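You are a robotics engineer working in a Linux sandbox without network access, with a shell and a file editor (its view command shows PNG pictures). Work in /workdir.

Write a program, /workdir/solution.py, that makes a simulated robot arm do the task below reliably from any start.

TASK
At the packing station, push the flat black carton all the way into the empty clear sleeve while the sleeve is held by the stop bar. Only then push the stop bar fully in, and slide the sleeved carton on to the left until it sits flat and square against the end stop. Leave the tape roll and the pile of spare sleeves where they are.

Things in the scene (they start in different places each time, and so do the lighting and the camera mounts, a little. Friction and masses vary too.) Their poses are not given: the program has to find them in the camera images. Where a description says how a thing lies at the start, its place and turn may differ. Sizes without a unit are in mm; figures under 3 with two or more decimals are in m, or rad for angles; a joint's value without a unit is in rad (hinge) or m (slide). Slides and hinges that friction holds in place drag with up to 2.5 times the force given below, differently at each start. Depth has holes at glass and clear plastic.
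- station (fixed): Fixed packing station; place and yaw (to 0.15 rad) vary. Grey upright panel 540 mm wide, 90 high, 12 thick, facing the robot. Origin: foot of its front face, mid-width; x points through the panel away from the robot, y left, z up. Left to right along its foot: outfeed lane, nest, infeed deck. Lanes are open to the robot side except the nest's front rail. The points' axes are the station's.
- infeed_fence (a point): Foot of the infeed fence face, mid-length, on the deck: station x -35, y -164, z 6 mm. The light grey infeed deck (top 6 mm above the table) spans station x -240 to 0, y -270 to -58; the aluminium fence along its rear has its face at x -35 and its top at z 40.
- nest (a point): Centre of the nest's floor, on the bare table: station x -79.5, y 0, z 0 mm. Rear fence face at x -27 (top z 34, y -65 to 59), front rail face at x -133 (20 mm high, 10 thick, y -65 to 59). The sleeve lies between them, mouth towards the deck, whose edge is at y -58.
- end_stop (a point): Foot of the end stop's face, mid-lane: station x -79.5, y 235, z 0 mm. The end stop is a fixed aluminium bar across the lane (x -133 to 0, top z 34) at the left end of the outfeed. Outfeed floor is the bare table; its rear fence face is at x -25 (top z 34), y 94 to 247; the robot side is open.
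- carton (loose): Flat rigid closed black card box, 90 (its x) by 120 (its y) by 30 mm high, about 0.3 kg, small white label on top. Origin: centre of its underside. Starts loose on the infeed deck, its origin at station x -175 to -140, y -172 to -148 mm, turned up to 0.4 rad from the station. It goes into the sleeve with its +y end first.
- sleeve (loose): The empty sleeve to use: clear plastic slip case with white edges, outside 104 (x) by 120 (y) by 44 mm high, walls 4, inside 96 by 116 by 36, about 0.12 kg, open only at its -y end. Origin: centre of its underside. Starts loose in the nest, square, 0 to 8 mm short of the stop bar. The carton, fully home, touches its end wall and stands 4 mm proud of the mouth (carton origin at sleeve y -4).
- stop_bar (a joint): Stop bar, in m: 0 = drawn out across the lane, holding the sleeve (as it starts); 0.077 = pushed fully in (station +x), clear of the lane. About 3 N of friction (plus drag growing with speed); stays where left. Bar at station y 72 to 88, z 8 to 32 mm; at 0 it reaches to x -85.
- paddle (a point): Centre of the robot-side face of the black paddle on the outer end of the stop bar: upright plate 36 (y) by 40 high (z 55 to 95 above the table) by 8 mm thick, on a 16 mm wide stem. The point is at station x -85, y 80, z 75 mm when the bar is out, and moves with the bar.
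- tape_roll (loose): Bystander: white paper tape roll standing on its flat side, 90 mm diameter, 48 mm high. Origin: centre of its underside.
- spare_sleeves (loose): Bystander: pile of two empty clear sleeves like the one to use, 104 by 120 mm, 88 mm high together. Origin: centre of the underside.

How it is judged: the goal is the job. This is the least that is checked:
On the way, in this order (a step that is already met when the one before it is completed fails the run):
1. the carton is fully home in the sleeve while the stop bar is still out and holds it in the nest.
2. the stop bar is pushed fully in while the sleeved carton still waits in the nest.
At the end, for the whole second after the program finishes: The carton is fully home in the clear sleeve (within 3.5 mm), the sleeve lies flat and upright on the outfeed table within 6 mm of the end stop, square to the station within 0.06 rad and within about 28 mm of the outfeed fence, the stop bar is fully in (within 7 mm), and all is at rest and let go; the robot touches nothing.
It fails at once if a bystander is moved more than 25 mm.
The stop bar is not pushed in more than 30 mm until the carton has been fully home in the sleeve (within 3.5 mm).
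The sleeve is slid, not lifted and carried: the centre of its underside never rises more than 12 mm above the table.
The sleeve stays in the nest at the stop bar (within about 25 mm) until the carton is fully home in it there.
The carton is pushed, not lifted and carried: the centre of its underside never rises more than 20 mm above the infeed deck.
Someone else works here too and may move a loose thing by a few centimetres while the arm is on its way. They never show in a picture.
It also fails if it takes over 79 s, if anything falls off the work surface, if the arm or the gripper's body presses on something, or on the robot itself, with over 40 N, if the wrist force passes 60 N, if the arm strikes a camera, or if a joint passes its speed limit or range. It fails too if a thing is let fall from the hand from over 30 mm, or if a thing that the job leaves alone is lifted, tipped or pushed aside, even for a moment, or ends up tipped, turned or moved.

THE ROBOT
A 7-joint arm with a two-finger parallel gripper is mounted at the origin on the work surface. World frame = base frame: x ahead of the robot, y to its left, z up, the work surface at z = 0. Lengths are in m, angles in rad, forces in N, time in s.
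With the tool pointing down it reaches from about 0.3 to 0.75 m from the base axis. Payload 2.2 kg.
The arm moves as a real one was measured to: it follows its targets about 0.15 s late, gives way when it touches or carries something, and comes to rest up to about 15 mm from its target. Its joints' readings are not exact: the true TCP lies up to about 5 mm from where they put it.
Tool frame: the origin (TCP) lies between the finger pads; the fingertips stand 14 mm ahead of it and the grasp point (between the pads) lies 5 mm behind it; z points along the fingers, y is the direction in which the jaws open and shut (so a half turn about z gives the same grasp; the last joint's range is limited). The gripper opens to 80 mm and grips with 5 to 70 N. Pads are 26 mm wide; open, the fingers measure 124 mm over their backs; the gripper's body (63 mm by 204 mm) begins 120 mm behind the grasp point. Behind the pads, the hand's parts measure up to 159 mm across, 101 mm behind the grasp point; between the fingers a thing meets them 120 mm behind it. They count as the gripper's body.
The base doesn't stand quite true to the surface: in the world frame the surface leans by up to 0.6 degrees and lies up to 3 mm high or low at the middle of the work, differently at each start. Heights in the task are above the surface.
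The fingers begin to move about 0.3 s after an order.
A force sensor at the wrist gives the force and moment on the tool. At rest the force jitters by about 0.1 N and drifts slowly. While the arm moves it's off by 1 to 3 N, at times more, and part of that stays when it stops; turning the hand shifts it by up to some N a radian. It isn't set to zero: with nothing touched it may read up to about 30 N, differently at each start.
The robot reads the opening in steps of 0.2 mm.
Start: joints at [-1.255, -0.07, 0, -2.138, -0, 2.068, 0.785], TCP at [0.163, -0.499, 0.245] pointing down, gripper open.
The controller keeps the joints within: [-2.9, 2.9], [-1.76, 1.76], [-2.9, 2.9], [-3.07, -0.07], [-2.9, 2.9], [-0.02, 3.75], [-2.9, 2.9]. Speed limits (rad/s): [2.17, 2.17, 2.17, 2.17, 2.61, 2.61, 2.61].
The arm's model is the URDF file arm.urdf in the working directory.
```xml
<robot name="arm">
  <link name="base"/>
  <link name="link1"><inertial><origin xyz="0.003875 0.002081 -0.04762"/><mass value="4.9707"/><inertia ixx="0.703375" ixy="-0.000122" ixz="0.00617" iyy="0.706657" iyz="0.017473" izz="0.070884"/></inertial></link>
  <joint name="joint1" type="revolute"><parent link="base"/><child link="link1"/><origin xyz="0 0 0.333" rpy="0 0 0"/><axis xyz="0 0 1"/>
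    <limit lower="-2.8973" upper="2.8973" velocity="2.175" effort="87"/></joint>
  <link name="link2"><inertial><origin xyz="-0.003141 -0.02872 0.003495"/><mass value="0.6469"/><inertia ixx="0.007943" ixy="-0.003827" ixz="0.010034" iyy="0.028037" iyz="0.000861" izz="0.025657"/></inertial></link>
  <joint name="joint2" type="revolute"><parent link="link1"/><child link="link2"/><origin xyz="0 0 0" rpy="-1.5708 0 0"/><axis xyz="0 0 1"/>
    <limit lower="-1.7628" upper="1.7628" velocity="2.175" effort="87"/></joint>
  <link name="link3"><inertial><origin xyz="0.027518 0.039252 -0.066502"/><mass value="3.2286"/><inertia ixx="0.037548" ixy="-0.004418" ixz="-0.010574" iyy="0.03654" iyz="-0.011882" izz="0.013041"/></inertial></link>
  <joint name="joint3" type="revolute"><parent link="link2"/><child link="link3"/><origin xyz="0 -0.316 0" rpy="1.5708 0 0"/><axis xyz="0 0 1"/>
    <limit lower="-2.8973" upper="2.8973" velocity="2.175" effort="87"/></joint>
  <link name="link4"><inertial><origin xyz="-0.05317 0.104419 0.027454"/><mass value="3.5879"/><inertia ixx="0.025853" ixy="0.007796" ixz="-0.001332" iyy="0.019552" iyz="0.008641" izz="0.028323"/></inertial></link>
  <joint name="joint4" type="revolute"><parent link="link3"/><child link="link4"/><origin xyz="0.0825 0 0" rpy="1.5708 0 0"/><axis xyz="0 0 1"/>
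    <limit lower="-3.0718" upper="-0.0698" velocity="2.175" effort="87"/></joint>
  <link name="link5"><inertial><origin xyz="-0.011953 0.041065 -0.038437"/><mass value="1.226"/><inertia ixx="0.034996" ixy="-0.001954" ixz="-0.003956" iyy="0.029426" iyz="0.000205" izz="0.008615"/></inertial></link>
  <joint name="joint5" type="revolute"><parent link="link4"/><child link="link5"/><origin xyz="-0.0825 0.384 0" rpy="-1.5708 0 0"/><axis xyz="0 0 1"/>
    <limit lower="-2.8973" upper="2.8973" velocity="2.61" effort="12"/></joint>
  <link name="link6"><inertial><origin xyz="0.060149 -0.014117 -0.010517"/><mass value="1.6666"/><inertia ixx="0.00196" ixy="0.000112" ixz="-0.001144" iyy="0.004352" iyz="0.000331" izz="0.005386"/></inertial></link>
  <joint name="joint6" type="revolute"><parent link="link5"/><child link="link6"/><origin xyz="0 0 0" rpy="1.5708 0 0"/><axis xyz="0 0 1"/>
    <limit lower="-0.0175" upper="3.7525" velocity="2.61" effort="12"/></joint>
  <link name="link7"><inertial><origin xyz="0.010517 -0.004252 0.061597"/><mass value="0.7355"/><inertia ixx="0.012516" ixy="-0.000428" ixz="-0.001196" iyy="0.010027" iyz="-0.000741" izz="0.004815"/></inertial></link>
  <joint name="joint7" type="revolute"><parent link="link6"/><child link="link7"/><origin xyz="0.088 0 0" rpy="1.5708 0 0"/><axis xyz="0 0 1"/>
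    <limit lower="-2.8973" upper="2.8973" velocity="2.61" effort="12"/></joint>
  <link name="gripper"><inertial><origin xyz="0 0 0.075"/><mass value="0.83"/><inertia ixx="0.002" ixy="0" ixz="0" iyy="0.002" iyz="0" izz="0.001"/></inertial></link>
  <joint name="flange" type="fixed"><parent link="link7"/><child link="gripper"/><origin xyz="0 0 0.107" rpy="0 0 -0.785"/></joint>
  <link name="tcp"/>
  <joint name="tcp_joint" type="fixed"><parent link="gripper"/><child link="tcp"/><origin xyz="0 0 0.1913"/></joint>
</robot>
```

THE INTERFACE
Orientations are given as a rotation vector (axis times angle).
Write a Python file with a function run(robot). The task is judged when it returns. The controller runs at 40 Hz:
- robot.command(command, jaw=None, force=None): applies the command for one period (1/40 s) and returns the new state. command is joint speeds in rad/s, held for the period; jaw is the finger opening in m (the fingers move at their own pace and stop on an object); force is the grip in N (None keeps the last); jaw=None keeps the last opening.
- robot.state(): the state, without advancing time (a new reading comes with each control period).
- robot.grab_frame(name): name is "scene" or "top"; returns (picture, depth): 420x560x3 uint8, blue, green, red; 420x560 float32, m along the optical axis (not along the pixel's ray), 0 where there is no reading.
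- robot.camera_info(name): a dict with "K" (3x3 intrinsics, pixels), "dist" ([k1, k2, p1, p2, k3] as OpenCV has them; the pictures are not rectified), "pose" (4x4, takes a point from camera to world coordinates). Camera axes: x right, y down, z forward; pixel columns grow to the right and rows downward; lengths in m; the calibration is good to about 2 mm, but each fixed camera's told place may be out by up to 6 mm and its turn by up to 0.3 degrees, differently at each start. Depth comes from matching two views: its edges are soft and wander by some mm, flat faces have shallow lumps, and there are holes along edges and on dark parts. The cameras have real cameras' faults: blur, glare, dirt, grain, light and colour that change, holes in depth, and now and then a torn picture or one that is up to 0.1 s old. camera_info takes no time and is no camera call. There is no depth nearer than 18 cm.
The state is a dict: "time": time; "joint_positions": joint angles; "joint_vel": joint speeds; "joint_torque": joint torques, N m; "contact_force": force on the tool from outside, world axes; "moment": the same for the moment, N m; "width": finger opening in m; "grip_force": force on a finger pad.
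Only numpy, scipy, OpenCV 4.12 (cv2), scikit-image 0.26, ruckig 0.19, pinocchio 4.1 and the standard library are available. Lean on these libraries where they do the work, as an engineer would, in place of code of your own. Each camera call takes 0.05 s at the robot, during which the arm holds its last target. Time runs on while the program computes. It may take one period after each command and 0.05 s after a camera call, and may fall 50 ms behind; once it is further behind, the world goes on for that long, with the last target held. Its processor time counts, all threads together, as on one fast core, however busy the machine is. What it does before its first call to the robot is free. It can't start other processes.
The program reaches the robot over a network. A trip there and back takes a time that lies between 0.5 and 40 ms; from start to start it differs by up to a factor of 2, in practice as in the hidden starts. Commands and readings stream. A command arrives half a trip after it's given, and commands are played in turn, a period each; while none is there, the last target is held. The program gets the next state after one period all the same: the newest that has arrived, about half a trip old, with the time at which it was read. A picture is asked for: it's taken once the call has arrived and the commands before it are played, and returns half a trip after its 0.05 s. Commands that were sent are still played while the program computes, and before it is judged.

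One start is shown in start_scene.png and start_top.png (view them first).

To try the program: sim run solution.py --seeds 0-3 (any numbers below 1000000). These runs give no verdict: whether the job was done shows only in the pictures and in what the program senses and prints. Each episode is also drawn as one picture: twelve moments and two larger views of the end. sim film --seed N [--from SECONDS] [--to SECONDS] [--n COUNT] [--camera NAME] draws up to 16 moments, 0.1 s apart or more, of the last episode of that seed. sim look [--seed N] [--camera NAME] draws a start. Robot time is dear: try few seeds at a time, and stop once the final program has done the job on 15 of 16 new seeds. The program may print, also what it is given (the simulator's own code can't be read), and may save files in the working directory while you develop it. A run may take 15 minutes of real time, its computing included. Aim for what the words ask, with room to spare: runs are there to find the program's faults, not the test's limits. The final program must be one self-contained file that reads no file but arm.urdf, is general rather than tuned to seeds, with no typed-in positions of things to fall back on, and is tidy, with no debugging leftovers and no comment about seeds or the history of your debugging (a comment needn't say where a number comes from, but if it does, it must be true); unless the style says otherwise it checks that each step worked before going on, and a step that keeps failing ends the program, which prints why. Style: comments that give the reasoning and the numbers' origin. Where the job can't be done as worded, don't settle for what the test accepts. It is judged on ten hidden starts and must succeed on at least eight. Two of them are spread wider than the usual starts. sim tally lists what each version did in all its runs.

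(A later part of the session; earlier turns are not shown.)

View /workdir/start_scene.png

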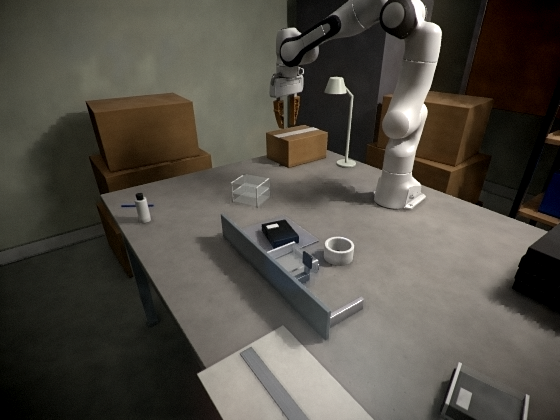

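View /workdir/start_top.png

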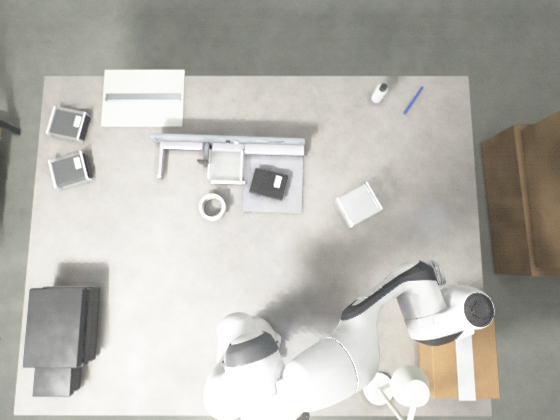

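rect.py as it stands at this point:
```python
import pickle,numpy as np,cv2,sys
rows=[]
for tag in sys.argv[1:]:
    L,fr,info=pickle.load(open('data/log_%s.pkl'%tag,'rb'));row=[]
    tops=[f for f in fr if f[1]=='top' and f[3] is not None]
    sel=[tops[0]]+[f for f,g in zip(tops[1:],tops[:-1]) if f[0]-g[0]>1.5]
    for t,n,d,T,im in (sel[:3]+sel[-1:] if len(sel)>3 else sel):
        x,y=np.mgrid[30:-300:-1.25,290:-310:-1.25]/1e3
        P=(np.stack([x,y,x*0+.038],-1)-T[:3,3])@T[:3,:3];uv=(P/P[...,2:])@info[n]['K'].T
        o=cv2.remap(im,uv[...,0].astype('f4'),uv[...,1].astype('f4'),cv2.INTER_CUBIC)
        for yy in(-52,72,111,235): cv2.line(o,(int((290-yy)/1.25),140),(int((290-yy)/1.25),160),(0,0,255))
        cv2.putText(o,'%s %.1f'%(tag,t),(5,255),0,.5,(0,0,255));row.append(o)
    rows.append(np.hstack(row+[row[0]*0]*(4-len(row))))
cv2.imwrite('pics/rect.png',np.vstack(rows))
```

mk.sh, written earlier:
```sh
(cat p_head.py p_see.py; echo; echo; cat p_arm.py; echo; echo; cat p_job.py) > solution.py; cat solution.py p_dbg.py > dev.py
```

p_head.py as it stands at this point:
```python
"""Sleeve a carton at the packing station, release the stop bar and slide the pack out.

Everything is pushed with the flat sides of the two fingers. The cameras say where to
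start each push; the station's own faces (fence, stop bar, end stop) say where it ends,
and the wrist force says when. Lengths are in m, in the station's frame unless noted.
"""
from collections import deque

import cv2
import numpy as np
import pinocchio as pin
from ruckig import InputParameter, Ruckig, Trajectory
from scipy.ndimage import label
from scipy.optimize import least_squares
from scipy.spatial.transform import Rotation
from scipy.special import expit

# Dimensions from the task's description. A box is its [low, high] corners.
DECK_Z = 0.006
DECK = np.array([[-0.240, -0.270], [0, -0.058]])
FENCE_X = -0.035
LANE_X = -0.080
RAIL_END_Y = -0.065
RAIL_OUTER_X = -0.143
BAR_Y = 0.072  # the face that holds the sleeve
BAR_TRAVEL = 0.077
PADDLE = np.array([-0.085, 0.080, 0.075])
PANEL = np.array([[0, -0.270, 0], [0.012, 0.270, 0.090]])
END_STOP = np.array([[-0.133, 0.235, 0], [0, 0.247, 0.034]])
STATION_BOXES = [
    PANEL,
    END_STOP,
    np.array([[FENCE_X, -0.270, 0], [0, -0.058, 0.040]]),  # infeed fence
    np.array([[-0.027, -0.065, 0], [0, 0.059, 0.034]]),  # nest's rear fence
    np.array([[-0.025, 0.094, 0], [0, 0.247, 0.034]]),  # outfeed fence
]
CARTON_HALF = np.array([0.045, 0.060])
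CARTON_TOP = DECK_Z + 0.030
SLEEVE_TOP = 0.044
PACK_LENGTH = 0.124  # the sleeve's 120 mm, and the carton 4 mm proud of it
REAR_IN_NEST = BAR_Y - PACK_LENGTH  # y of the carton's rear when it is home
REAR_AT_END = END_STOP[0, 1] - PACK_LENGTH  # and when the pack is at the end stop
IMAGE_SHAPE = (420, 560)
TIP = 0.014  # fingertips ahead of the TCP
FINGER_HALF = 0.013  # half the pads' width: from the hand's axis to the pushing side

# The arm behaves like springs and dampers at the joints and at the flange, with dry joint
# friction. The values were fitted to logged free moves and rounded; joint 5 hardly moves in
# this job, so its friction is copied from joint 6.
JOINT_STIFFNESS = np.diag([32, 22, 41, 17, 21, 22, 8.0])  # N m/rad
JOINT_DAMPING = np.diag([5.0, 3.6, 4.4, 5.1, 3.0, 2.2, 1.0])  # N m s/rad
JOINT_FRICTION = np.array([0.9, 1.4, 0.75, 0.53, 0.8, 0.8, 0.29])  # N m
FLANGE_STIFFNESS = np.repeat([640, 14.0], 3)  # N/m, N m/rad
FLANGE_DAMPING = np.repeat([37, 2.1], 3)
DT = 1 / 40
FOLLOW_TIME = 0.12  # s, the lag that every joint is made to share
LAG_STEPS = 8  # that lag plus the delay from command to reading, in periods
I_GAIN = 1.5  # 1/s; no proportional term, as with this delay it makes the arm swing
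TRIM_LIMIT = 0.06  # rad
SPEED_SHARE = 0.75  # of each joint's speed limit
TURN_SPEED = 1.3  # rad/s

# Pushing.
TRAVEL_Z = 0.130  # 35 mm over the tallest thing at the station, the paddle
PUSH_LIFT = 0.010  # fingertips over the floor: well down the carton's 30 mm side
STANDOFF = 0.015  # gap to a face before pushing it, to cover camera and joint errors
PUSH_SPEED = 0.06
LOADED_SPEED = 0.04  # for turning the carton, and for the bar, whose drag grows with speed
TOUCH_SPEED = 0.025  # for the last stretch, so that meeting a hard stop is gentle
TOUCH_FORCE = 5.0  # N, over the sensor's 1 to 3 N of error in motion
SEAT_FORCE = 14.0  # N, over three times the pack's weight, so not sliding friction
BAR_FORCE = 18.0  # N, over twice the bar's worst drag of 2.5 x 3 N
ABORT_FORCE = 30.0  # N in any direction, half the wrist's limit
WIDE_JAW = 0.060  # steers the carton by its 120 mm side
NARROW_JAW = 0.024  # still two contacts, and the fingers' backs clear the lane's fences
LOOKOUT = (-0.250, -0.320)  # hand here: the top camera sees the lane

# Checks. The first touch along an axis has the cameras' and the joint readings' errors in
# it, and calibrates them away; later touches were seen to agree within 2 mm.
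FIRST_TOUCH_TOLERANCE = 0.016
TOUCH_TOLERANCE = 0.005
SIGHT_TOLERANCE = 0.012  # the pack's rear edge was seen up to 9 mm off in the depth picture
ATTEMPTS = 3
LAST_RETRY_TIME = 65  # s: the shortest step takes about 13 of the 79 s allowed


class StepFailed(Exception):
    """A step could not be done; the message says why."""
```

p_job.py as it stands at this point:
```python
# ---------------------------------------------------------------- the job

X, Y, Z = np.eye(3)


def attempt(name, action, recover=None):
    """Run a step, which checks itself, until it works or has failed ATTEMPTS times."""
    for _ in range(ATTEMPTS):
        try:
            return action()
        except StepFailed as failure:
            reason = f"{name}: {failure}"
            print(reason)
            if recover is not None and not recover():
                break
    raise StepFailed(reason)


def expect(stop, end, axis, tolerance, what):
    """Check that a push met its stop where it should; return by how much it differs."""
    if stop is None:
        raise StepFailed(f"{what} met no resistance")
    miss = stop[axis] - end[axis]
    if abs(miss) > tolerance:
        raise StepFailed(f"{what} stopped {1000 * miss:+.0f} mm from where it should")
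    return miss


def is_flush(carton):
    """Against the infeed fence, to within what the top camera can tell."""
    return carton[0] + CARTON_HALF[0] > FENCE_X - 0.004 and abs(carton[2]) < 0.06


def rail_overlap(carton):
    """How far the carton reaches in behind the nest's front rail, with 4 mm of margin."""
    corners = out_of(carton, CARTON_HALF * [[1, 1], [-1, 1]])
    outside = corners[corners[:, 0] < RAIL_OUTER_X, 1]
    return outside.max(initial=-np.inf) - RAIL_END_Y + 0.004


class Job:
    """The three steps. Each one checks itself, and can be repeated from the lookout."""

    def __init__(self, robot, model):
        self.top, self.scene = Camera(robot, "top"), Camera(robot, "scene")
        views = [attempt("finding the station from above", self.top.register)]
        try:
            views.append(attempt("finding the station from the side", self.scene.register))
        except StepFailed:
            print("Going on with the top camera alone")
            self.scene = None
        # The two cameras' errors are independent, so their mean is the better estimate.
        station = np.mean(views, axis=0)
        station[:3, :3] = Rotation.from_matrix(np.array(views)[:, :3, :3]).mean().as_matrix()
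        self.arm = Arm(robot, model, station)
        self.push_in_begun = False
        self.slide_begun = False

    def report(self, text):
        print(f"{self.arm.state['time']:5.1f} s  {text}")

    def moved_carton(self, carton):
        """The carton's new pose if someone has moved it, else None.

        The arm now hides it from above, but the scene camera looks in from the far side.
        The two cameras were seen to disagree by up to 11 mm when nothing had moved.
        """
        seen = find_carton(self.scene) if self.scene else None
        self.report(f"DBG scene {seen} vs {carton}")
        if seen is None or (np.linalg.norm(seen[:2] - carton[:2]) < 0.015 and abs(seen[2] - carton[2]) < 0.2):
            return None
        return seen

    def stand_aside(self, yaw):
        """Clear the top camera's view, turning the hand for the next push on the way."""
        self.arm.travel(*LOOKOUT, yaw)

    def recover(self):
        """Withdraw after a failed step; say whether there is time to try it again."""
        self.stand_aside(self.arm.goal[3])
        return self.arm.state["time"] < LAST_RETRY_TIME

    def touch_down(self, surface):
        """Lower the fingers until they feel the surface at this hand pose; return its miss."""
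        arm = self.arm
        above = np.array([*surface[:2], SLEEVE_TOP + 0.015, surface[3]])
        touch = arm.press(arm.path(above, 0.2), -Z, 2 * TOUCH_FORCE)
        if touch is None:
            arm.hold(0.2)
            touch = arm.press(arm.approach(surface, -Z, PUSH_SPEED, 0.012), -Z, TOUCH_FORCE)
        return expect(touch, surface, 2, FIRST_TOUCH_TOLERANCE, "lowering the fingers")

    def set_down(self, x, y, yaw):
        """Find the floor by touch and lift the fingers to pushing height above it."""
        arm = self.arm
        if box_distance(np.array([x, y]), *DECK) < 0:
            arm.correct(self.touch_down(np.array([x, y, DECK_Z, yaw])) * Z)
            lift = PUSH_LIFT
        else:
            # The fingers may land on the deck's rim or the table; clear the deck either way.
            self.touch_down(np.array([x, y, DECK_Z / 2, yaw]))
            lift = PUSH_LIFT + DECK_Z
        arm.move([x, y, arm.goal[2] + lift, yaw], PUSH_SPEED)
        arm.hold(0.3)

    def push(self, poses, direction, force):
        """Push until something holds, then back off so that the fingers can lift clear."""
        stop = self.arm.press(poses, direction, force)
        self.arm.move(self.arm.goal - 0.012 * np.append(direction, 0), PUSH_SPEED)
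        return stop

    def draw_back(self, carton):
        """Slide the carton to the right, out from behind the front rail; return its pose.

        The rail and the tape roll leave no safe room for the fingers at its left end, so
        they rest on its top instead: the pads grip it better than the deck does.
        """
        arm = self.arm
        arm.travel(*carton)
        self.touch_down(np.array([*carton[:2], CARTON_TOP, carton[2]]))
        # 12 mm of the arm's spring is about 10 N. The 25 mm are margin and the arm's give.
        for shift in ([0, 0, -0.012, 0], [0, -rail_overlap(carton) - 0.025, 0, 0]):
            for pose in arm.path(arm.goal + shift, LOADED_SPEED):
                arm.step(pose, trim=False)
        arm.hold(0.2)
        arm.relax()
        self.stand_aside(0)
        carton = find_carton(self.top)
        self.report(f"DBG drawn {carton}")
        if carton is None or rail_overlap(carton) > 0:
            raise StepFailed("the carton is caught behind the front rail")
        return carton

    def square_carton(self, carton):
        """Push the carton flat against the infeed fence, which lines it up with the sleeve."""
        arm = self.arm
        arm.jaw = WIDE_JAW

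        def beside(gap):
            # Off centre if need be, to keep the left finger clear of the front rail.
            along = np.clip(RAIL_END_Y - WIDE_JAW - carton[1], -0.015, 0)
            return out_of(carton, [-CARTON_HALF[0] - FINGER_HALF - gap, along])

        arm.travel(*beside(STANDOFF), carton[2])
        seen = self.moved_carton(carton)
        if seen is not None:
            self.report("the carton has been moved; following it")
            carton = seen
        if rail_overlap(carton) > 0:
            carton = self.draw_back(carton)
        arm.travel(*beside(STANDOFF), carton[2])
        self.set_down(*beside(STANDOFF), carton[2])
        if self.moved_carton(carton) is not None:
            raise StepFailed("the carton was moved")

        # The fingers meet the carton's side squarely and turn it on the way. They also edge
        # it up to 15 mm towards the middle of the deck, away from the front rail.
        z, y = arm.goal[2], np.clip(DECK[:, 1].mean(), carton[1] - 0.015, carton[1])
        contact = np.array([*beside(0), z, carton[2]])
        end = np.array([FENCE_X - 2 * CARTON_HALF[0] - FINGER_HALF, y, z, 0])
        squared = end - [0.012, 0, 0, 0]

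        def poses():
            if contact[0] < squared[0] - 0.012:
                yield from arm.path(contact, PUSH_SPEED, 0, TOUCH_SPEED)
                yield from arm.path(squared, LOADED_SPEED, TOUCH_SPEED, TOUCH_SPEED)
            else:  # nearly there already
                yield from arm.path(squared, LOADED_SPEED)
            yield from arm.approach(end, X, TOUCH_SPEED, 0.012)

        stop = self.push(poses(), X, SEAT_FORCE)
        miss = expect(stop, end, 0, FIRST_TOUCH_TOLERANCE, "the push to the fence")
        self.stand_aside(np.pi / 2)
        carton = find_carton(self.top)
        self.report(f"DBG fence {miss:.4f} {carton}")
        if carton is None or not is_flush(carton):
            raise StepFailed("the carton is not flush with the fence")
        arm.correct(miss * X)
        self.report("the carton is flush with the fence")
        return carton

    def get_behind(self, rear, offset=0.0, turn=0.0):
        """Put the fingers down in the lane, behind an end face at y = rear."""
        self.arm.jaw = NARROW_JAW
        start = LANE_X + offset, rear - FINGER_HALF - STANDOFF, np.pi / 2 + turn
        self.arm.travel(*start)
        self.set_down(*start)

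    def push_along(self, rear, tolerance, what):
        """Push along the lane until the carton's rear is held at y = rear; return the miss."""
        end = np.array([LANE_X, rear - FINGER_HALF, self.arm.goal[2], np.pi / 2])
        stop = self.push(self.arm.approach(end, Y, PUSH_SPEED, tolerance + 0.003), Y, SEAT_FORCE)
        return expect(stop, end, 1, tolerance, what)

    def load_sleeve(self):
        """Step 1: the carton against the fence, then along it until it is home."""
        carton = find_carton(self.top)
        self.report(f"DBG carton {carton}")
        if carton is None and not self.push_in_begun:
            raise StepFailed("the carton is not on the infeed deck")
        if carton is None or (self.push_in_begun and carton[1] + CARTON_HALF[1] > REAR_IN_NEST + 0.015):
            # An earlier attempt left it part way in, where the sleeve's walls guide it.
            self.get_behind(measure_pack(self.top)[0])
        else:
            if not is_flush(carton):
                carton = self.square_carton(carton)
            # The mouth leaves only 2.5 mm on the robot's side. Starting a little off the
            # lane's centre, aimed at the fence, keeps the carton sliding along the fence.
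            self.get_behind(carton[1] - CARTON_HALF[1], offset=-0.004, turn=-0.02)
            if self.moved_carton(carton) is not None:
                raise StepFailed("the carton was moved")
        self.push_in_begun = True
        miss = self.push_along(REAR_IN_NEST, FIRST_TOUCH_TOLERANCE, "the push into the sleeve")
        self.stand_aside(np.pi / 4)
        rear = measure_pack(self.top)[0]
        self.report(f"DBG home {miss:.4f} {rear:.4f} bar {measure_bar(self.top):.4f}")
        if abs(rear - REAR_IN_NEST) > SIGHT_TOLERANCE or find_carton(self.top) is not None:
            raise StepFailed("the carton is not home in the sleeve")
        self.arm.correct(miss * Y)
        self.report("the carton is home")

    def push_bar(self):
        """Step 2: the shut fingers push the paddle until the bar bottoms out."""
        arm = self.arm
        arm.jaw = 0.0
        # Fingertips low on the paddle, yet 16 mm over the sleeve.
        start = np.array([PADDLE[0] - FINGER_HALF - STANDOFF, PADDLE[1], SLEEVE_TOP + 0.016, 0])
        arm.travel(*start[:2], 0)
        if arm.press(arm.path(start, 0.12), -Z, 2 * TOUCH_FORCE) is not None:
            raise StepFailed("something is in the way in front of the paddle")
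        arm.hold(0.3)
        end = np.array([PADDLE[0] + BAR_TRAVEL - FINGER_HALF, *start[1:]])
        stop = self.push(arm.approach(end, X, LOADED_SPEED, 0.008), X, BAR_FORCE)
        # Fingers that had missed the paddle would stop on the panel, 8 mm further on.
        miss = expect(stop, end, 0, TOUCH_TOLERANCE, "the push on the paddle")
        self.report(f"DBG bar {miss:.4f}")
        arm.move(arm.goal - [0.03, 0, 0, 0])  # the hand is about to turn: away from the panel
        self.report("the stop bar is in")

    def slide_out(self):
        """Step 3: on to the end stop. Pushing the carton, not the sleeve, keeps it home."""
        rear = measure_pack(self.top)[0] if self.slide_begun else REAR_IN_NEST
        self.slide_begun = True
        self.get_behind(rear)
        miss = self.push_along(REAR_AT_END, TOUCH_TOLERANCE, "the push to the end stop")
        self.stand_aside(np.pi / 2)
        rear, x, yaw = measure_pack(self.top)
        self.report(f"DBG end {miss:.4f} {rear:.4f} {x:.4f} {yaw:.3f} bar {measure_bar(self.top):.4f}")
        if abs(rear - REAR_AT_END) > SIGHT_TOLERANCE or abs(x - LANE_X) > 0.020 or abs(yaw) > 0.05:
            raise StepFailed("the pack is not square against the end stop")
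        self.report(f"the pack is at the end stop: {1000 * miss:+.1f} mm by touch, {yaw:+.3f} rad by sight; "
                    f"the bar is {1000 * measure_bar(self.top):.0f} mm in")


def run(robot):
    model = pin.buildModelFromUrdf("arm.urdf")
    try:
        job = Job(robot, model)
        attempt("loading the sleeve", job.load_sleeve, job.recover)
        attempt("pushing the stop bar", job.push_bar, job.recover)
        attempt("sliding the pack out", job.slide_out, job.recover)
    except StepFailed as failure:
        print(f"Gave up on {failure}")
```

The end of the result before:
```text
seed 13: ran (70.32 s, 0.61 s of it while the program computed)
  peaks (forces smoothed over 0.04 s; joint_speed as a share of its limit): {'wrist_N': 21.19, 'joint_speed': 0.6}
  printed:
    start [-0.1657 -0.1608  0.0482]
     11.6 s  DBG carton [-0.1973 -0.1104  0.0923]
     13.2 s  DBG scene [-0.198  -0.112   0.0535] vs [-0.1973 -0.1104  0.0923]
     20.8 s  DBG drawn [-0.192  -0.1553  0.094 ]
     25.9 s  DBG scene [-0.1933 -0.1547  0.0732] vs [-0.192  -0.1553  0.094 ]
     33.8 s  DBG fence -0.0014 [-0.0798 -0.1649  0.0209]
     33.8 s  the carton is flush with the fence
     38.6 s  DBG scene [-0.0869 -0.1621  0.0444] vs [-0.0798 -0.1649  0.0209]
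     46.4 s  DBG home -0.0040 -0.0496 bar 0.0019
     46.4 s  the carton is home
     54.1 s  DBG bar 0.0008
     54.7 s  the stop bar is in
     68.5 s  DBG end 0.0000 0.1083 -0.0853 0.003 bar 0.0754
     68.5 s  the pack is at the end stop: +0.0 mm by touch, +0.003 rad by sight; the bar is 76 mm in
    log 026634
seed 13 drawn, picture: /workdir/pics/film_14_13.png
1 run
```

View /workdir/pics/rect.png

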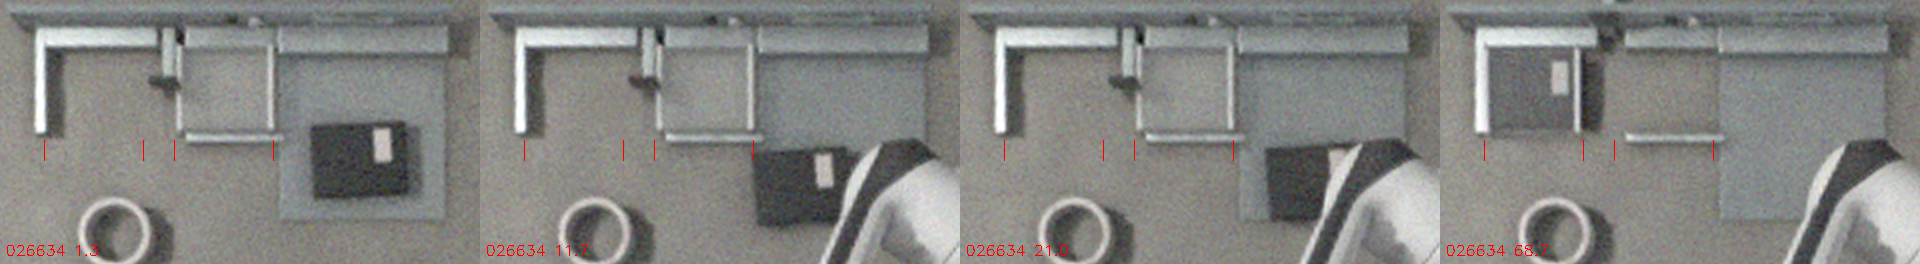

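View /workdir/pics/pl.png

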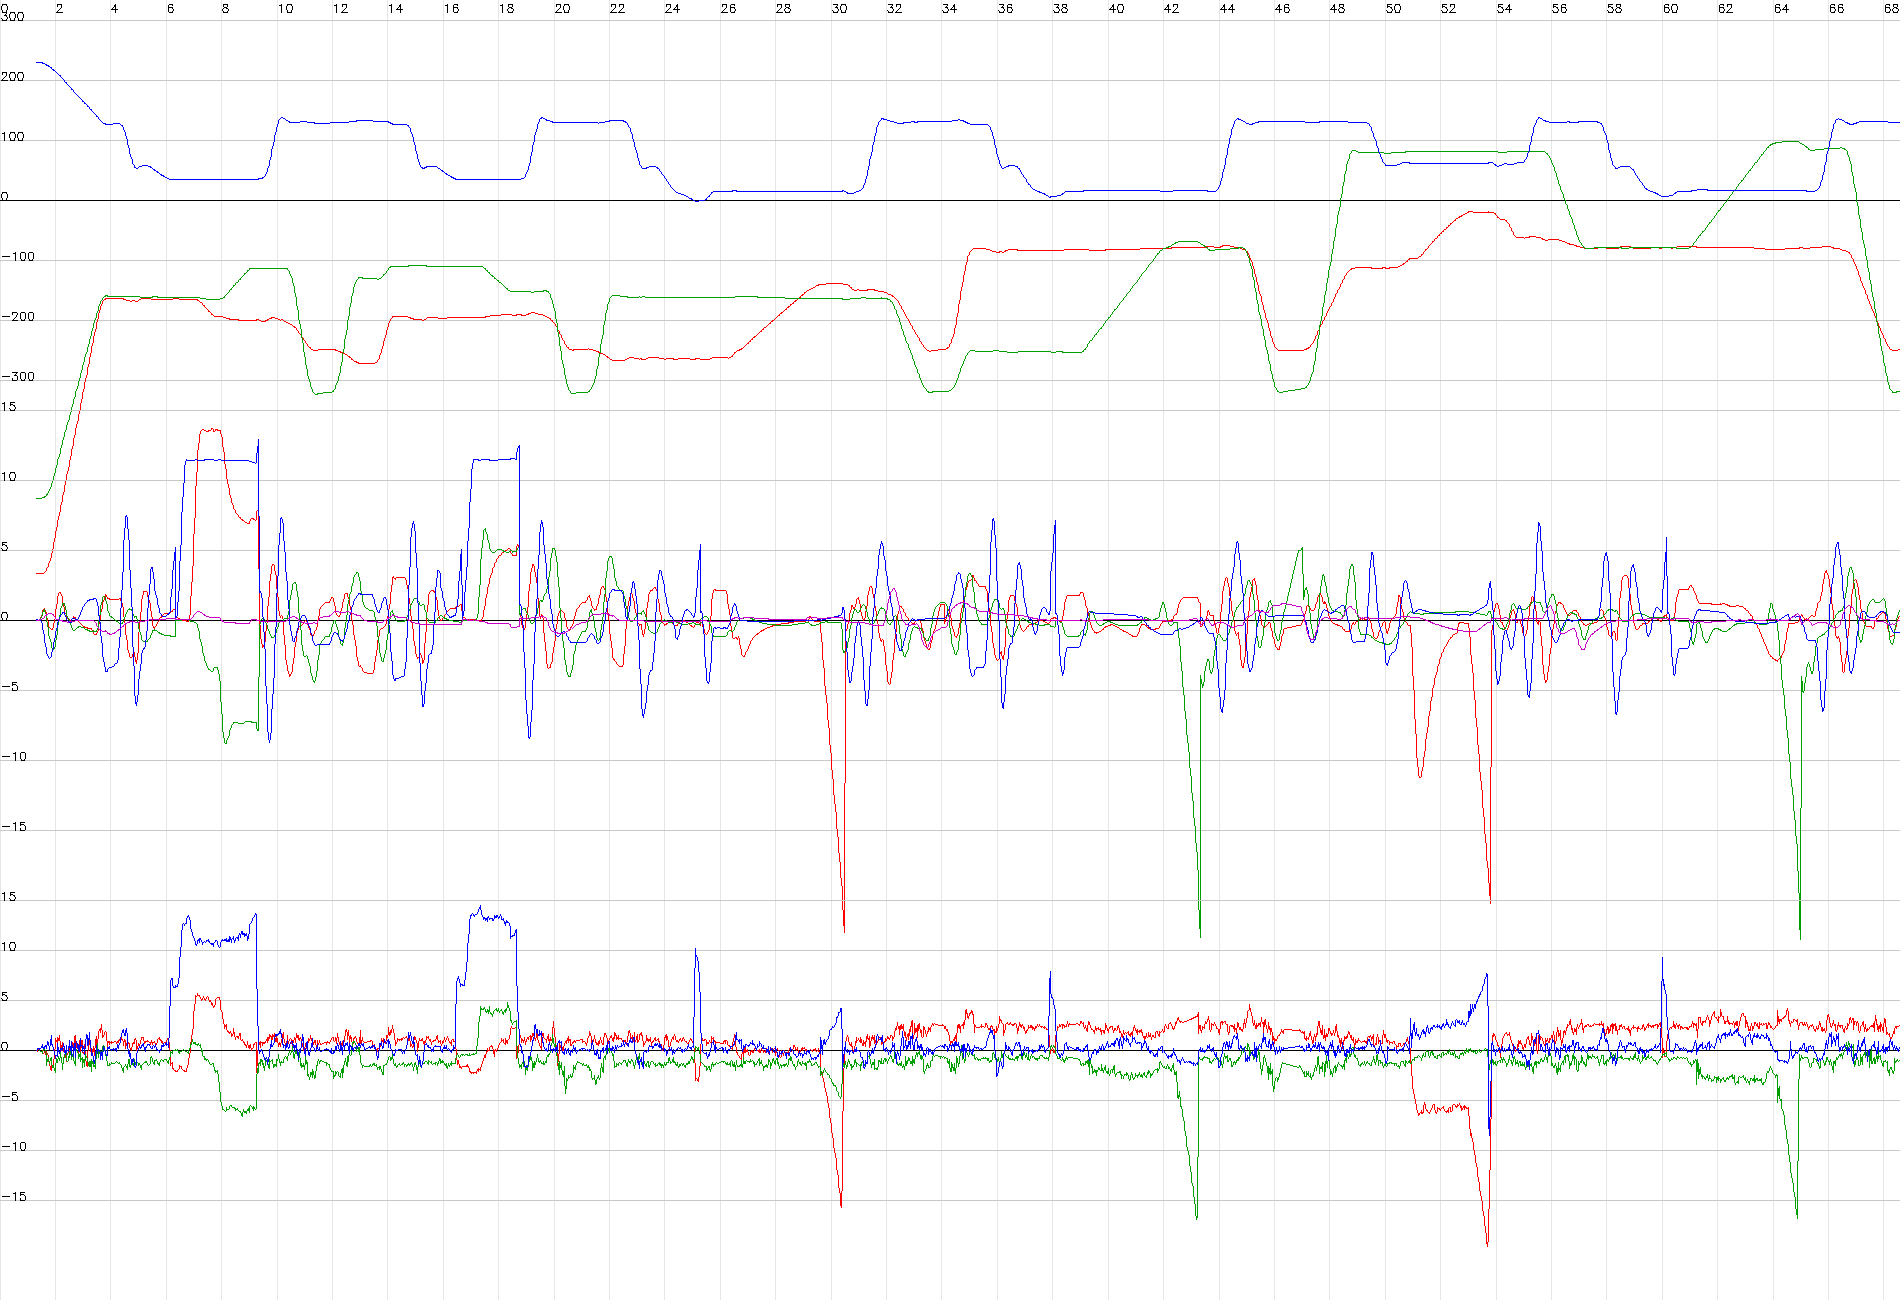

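```bash
cd /workdir; sed -i 's/LOOKOUT = (-0.250, -0.320)/LOOKOUT = (-0.260, -0.390)/' p_head.py; sed -i "s/# 12 mm of the arm's spring is about 10 N. The 25 mm are margin and the arm's give./# Aiming 12 mm low presses with about 13 N. The 25 mm are margin and the arm's give./" p_job.py; sh mk.sh
cat dev.py > fault2.py; cat >> fault2.py <<'E'
_push=Job.push;_fl=is_flush;n=[0,0]
def push(s,poses,d,f):
    n[0]+=1
    if n[0]>1: return _push(s,poses,d,f)
    for p in poses:
        s.arm.step(p)
        if p[0]>-.147: break
    s.arm.hold(.4);g=s.arm.goal.copy();s.arm.move(g-[.012,0,0,0],.06);g[0]=-.138;return g
def is_flush(c):
    n[1]+=1;return n[1]==2 or _fl(c)
Job.push=push
E
sed -e 's/for sh in(\[0,0,-.012,0\].*/for sh in([0,0,-.012,0],[-.150-c[0],-.140-c[1],0,.8-c[2]]):/' <(cat dev.py; tail -n 10 fault1.py) > fault3.py; tail -12 fault3.py
sim run fault2.py --seeds 11; sim run fault3.py --seeds 12; python3 rect.py 360622 283184
```

View /workdir/pics/rect.png

```text
        tag='%06d'%(abs(f0[0]*1e5+f0[1]*1e4)%1e6);print('log',tag)
        pickle.dump((np.array(log),frames,{n:robot.camera_info(n) for n in('top','scene')}),open('data/log_%s.pkl'%tag,'wb'))
_ls=Job.load_sleeve
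def ls(s):
    if not hasattr(s,'once'):
        s.once=1;a=s.arm;a.jaw=WIDE_JAW;c=find_carton(s.top);print('start',c)
        a.travel(*c);s.touch_down(np.array([*c[:2],CARTON_TOP,c[2]]))
        for sh in([0,0,-.012,0],[-.150-c[0],-.140-c[1],0,.8-c[2]]):
            for p in a.path(a.goal+sh,.05): a.step(p,trim=False)
        a.hold(.2);a.relax();s.stand_aside(0)
    _ls(s)
Job.load_sleeve=ls
seed 11: ran (71.38 s, 0.51 s of it while the program computed)
  peaks (forces smoothed over 0.04 s; joint_speed as a share of its limit): {'wrist_N': 20.79, 'joint_speed': 0.7}
  printed:
      1.1 s  DBG carton [-0.1413 -0.1571  0.0017]
      3.5 s  DBG scene [-0.1423 -0.1558 -0.0061] vs [-0.1413 -0.1571  0.0017]
      7.3 s  DBG scene [-0.1425 -0.156   0.0136] vs [-0.1413 -0.1571  0.0017]
     13.2 s  DBG fence 0.0000 [-0.0936 -0.1637 -0.0241]
     13.2 s  the carton is flush with the fence
     18.1 s  DBG scene [-0.0912 -0.1631 -0.0105] vs [-0.0936 -0.1637 -0.0241]
    loading the sleeve: the push into the sleeve stopped -131 mm from where it should
     22.8 s  DBG carton [-0.0898 -0.1232  0.0424]
     24.9 s  DBG scene [-0.0873 -0.1294  0.0113] vs [-0.0898 -0.1232  0.0424]
     28.7 s  DBG scene [-0.0882 -0.1297  0.0304] vs [-0.0898 -0.1232  0.0424]
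     34.5 s  DBG fence 0.0051 [-0.0801 -0.1258 -0.0199]
     34.5 s  the carton is flush with the fence
     39.5 s  DBG scene [-0.0859 -0.1299 -0.0126] vs [-0.0801 -0.1258 -0.0199]
     47.0 s  DBG home 0.0014 -0.0552 bar 0.0008
     47.0 s  the carton is home
     54.9 s  DBG bar 0.0011
     55.5 s  the stop bar is in
     69.6 s  DBG end 0.0001 0.1108 -0.0820 0.005 bar 0.0800
     69.6 s  the pack is at the end stop: +0.1 mm by touch, +0.005 rad by sight; the bar is 79 mm in
    log 360622
seed 11 drawn, picture: /workdir/pics/film_15_11.png
1 run
seed 12: ran (67.69 s, 0.62 s of it while the program computed)
  peaks (forces smoothed over 0.04 s; joint_speed as a share of its limit): {'wrist_N': 20.76, 'joint_speed': 0.72}
  printed:
    start [-0.1429 -0.1525  0.0104]
     10.3 s  DBG carton [-0.1405 -0.1405  0.7967]
     11.9 s  DBG scene [-0.1408 -0.1389  0.7502] vs [-0.1405 -0.1405  0.7967]
     19.3 s  DBG drawn [-0.1343 -0.1596  0.7799]
     24.2 s  DBG scene [-0.1352 -0.1588  0.7725] vs [-0.1343 -0.1596  0.7799]
     30.7 s  DBG fence 0.0004 [-0.0795 -0.1598 -0.0099]
     30.7 s  the carton is flush with the fence
     35.7 s  DBG scene [-0.0861 -0.1574  0.0262] vs [-0.0795 -0.1598 -0.0099]
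     43.5 s  DBG home -0.0046 -0.0570 bar 0.0038
     43.5 s  the carton is home
     51.3 s  DBG bar 0.0005
     51.9 s  the stop bar is in
     65.9 s  DBG end -0.0003 0.1064 -0.0811 -0.004 bar 0.0774
     65.9 s  the pack is at the end stop: -0.3 mm by touch, -0.004 rad by sight; the bar is 77 mm in
    log 283184
seed 12 drawn, picture: /workdir/pics/film_16_12.png
1 run
```

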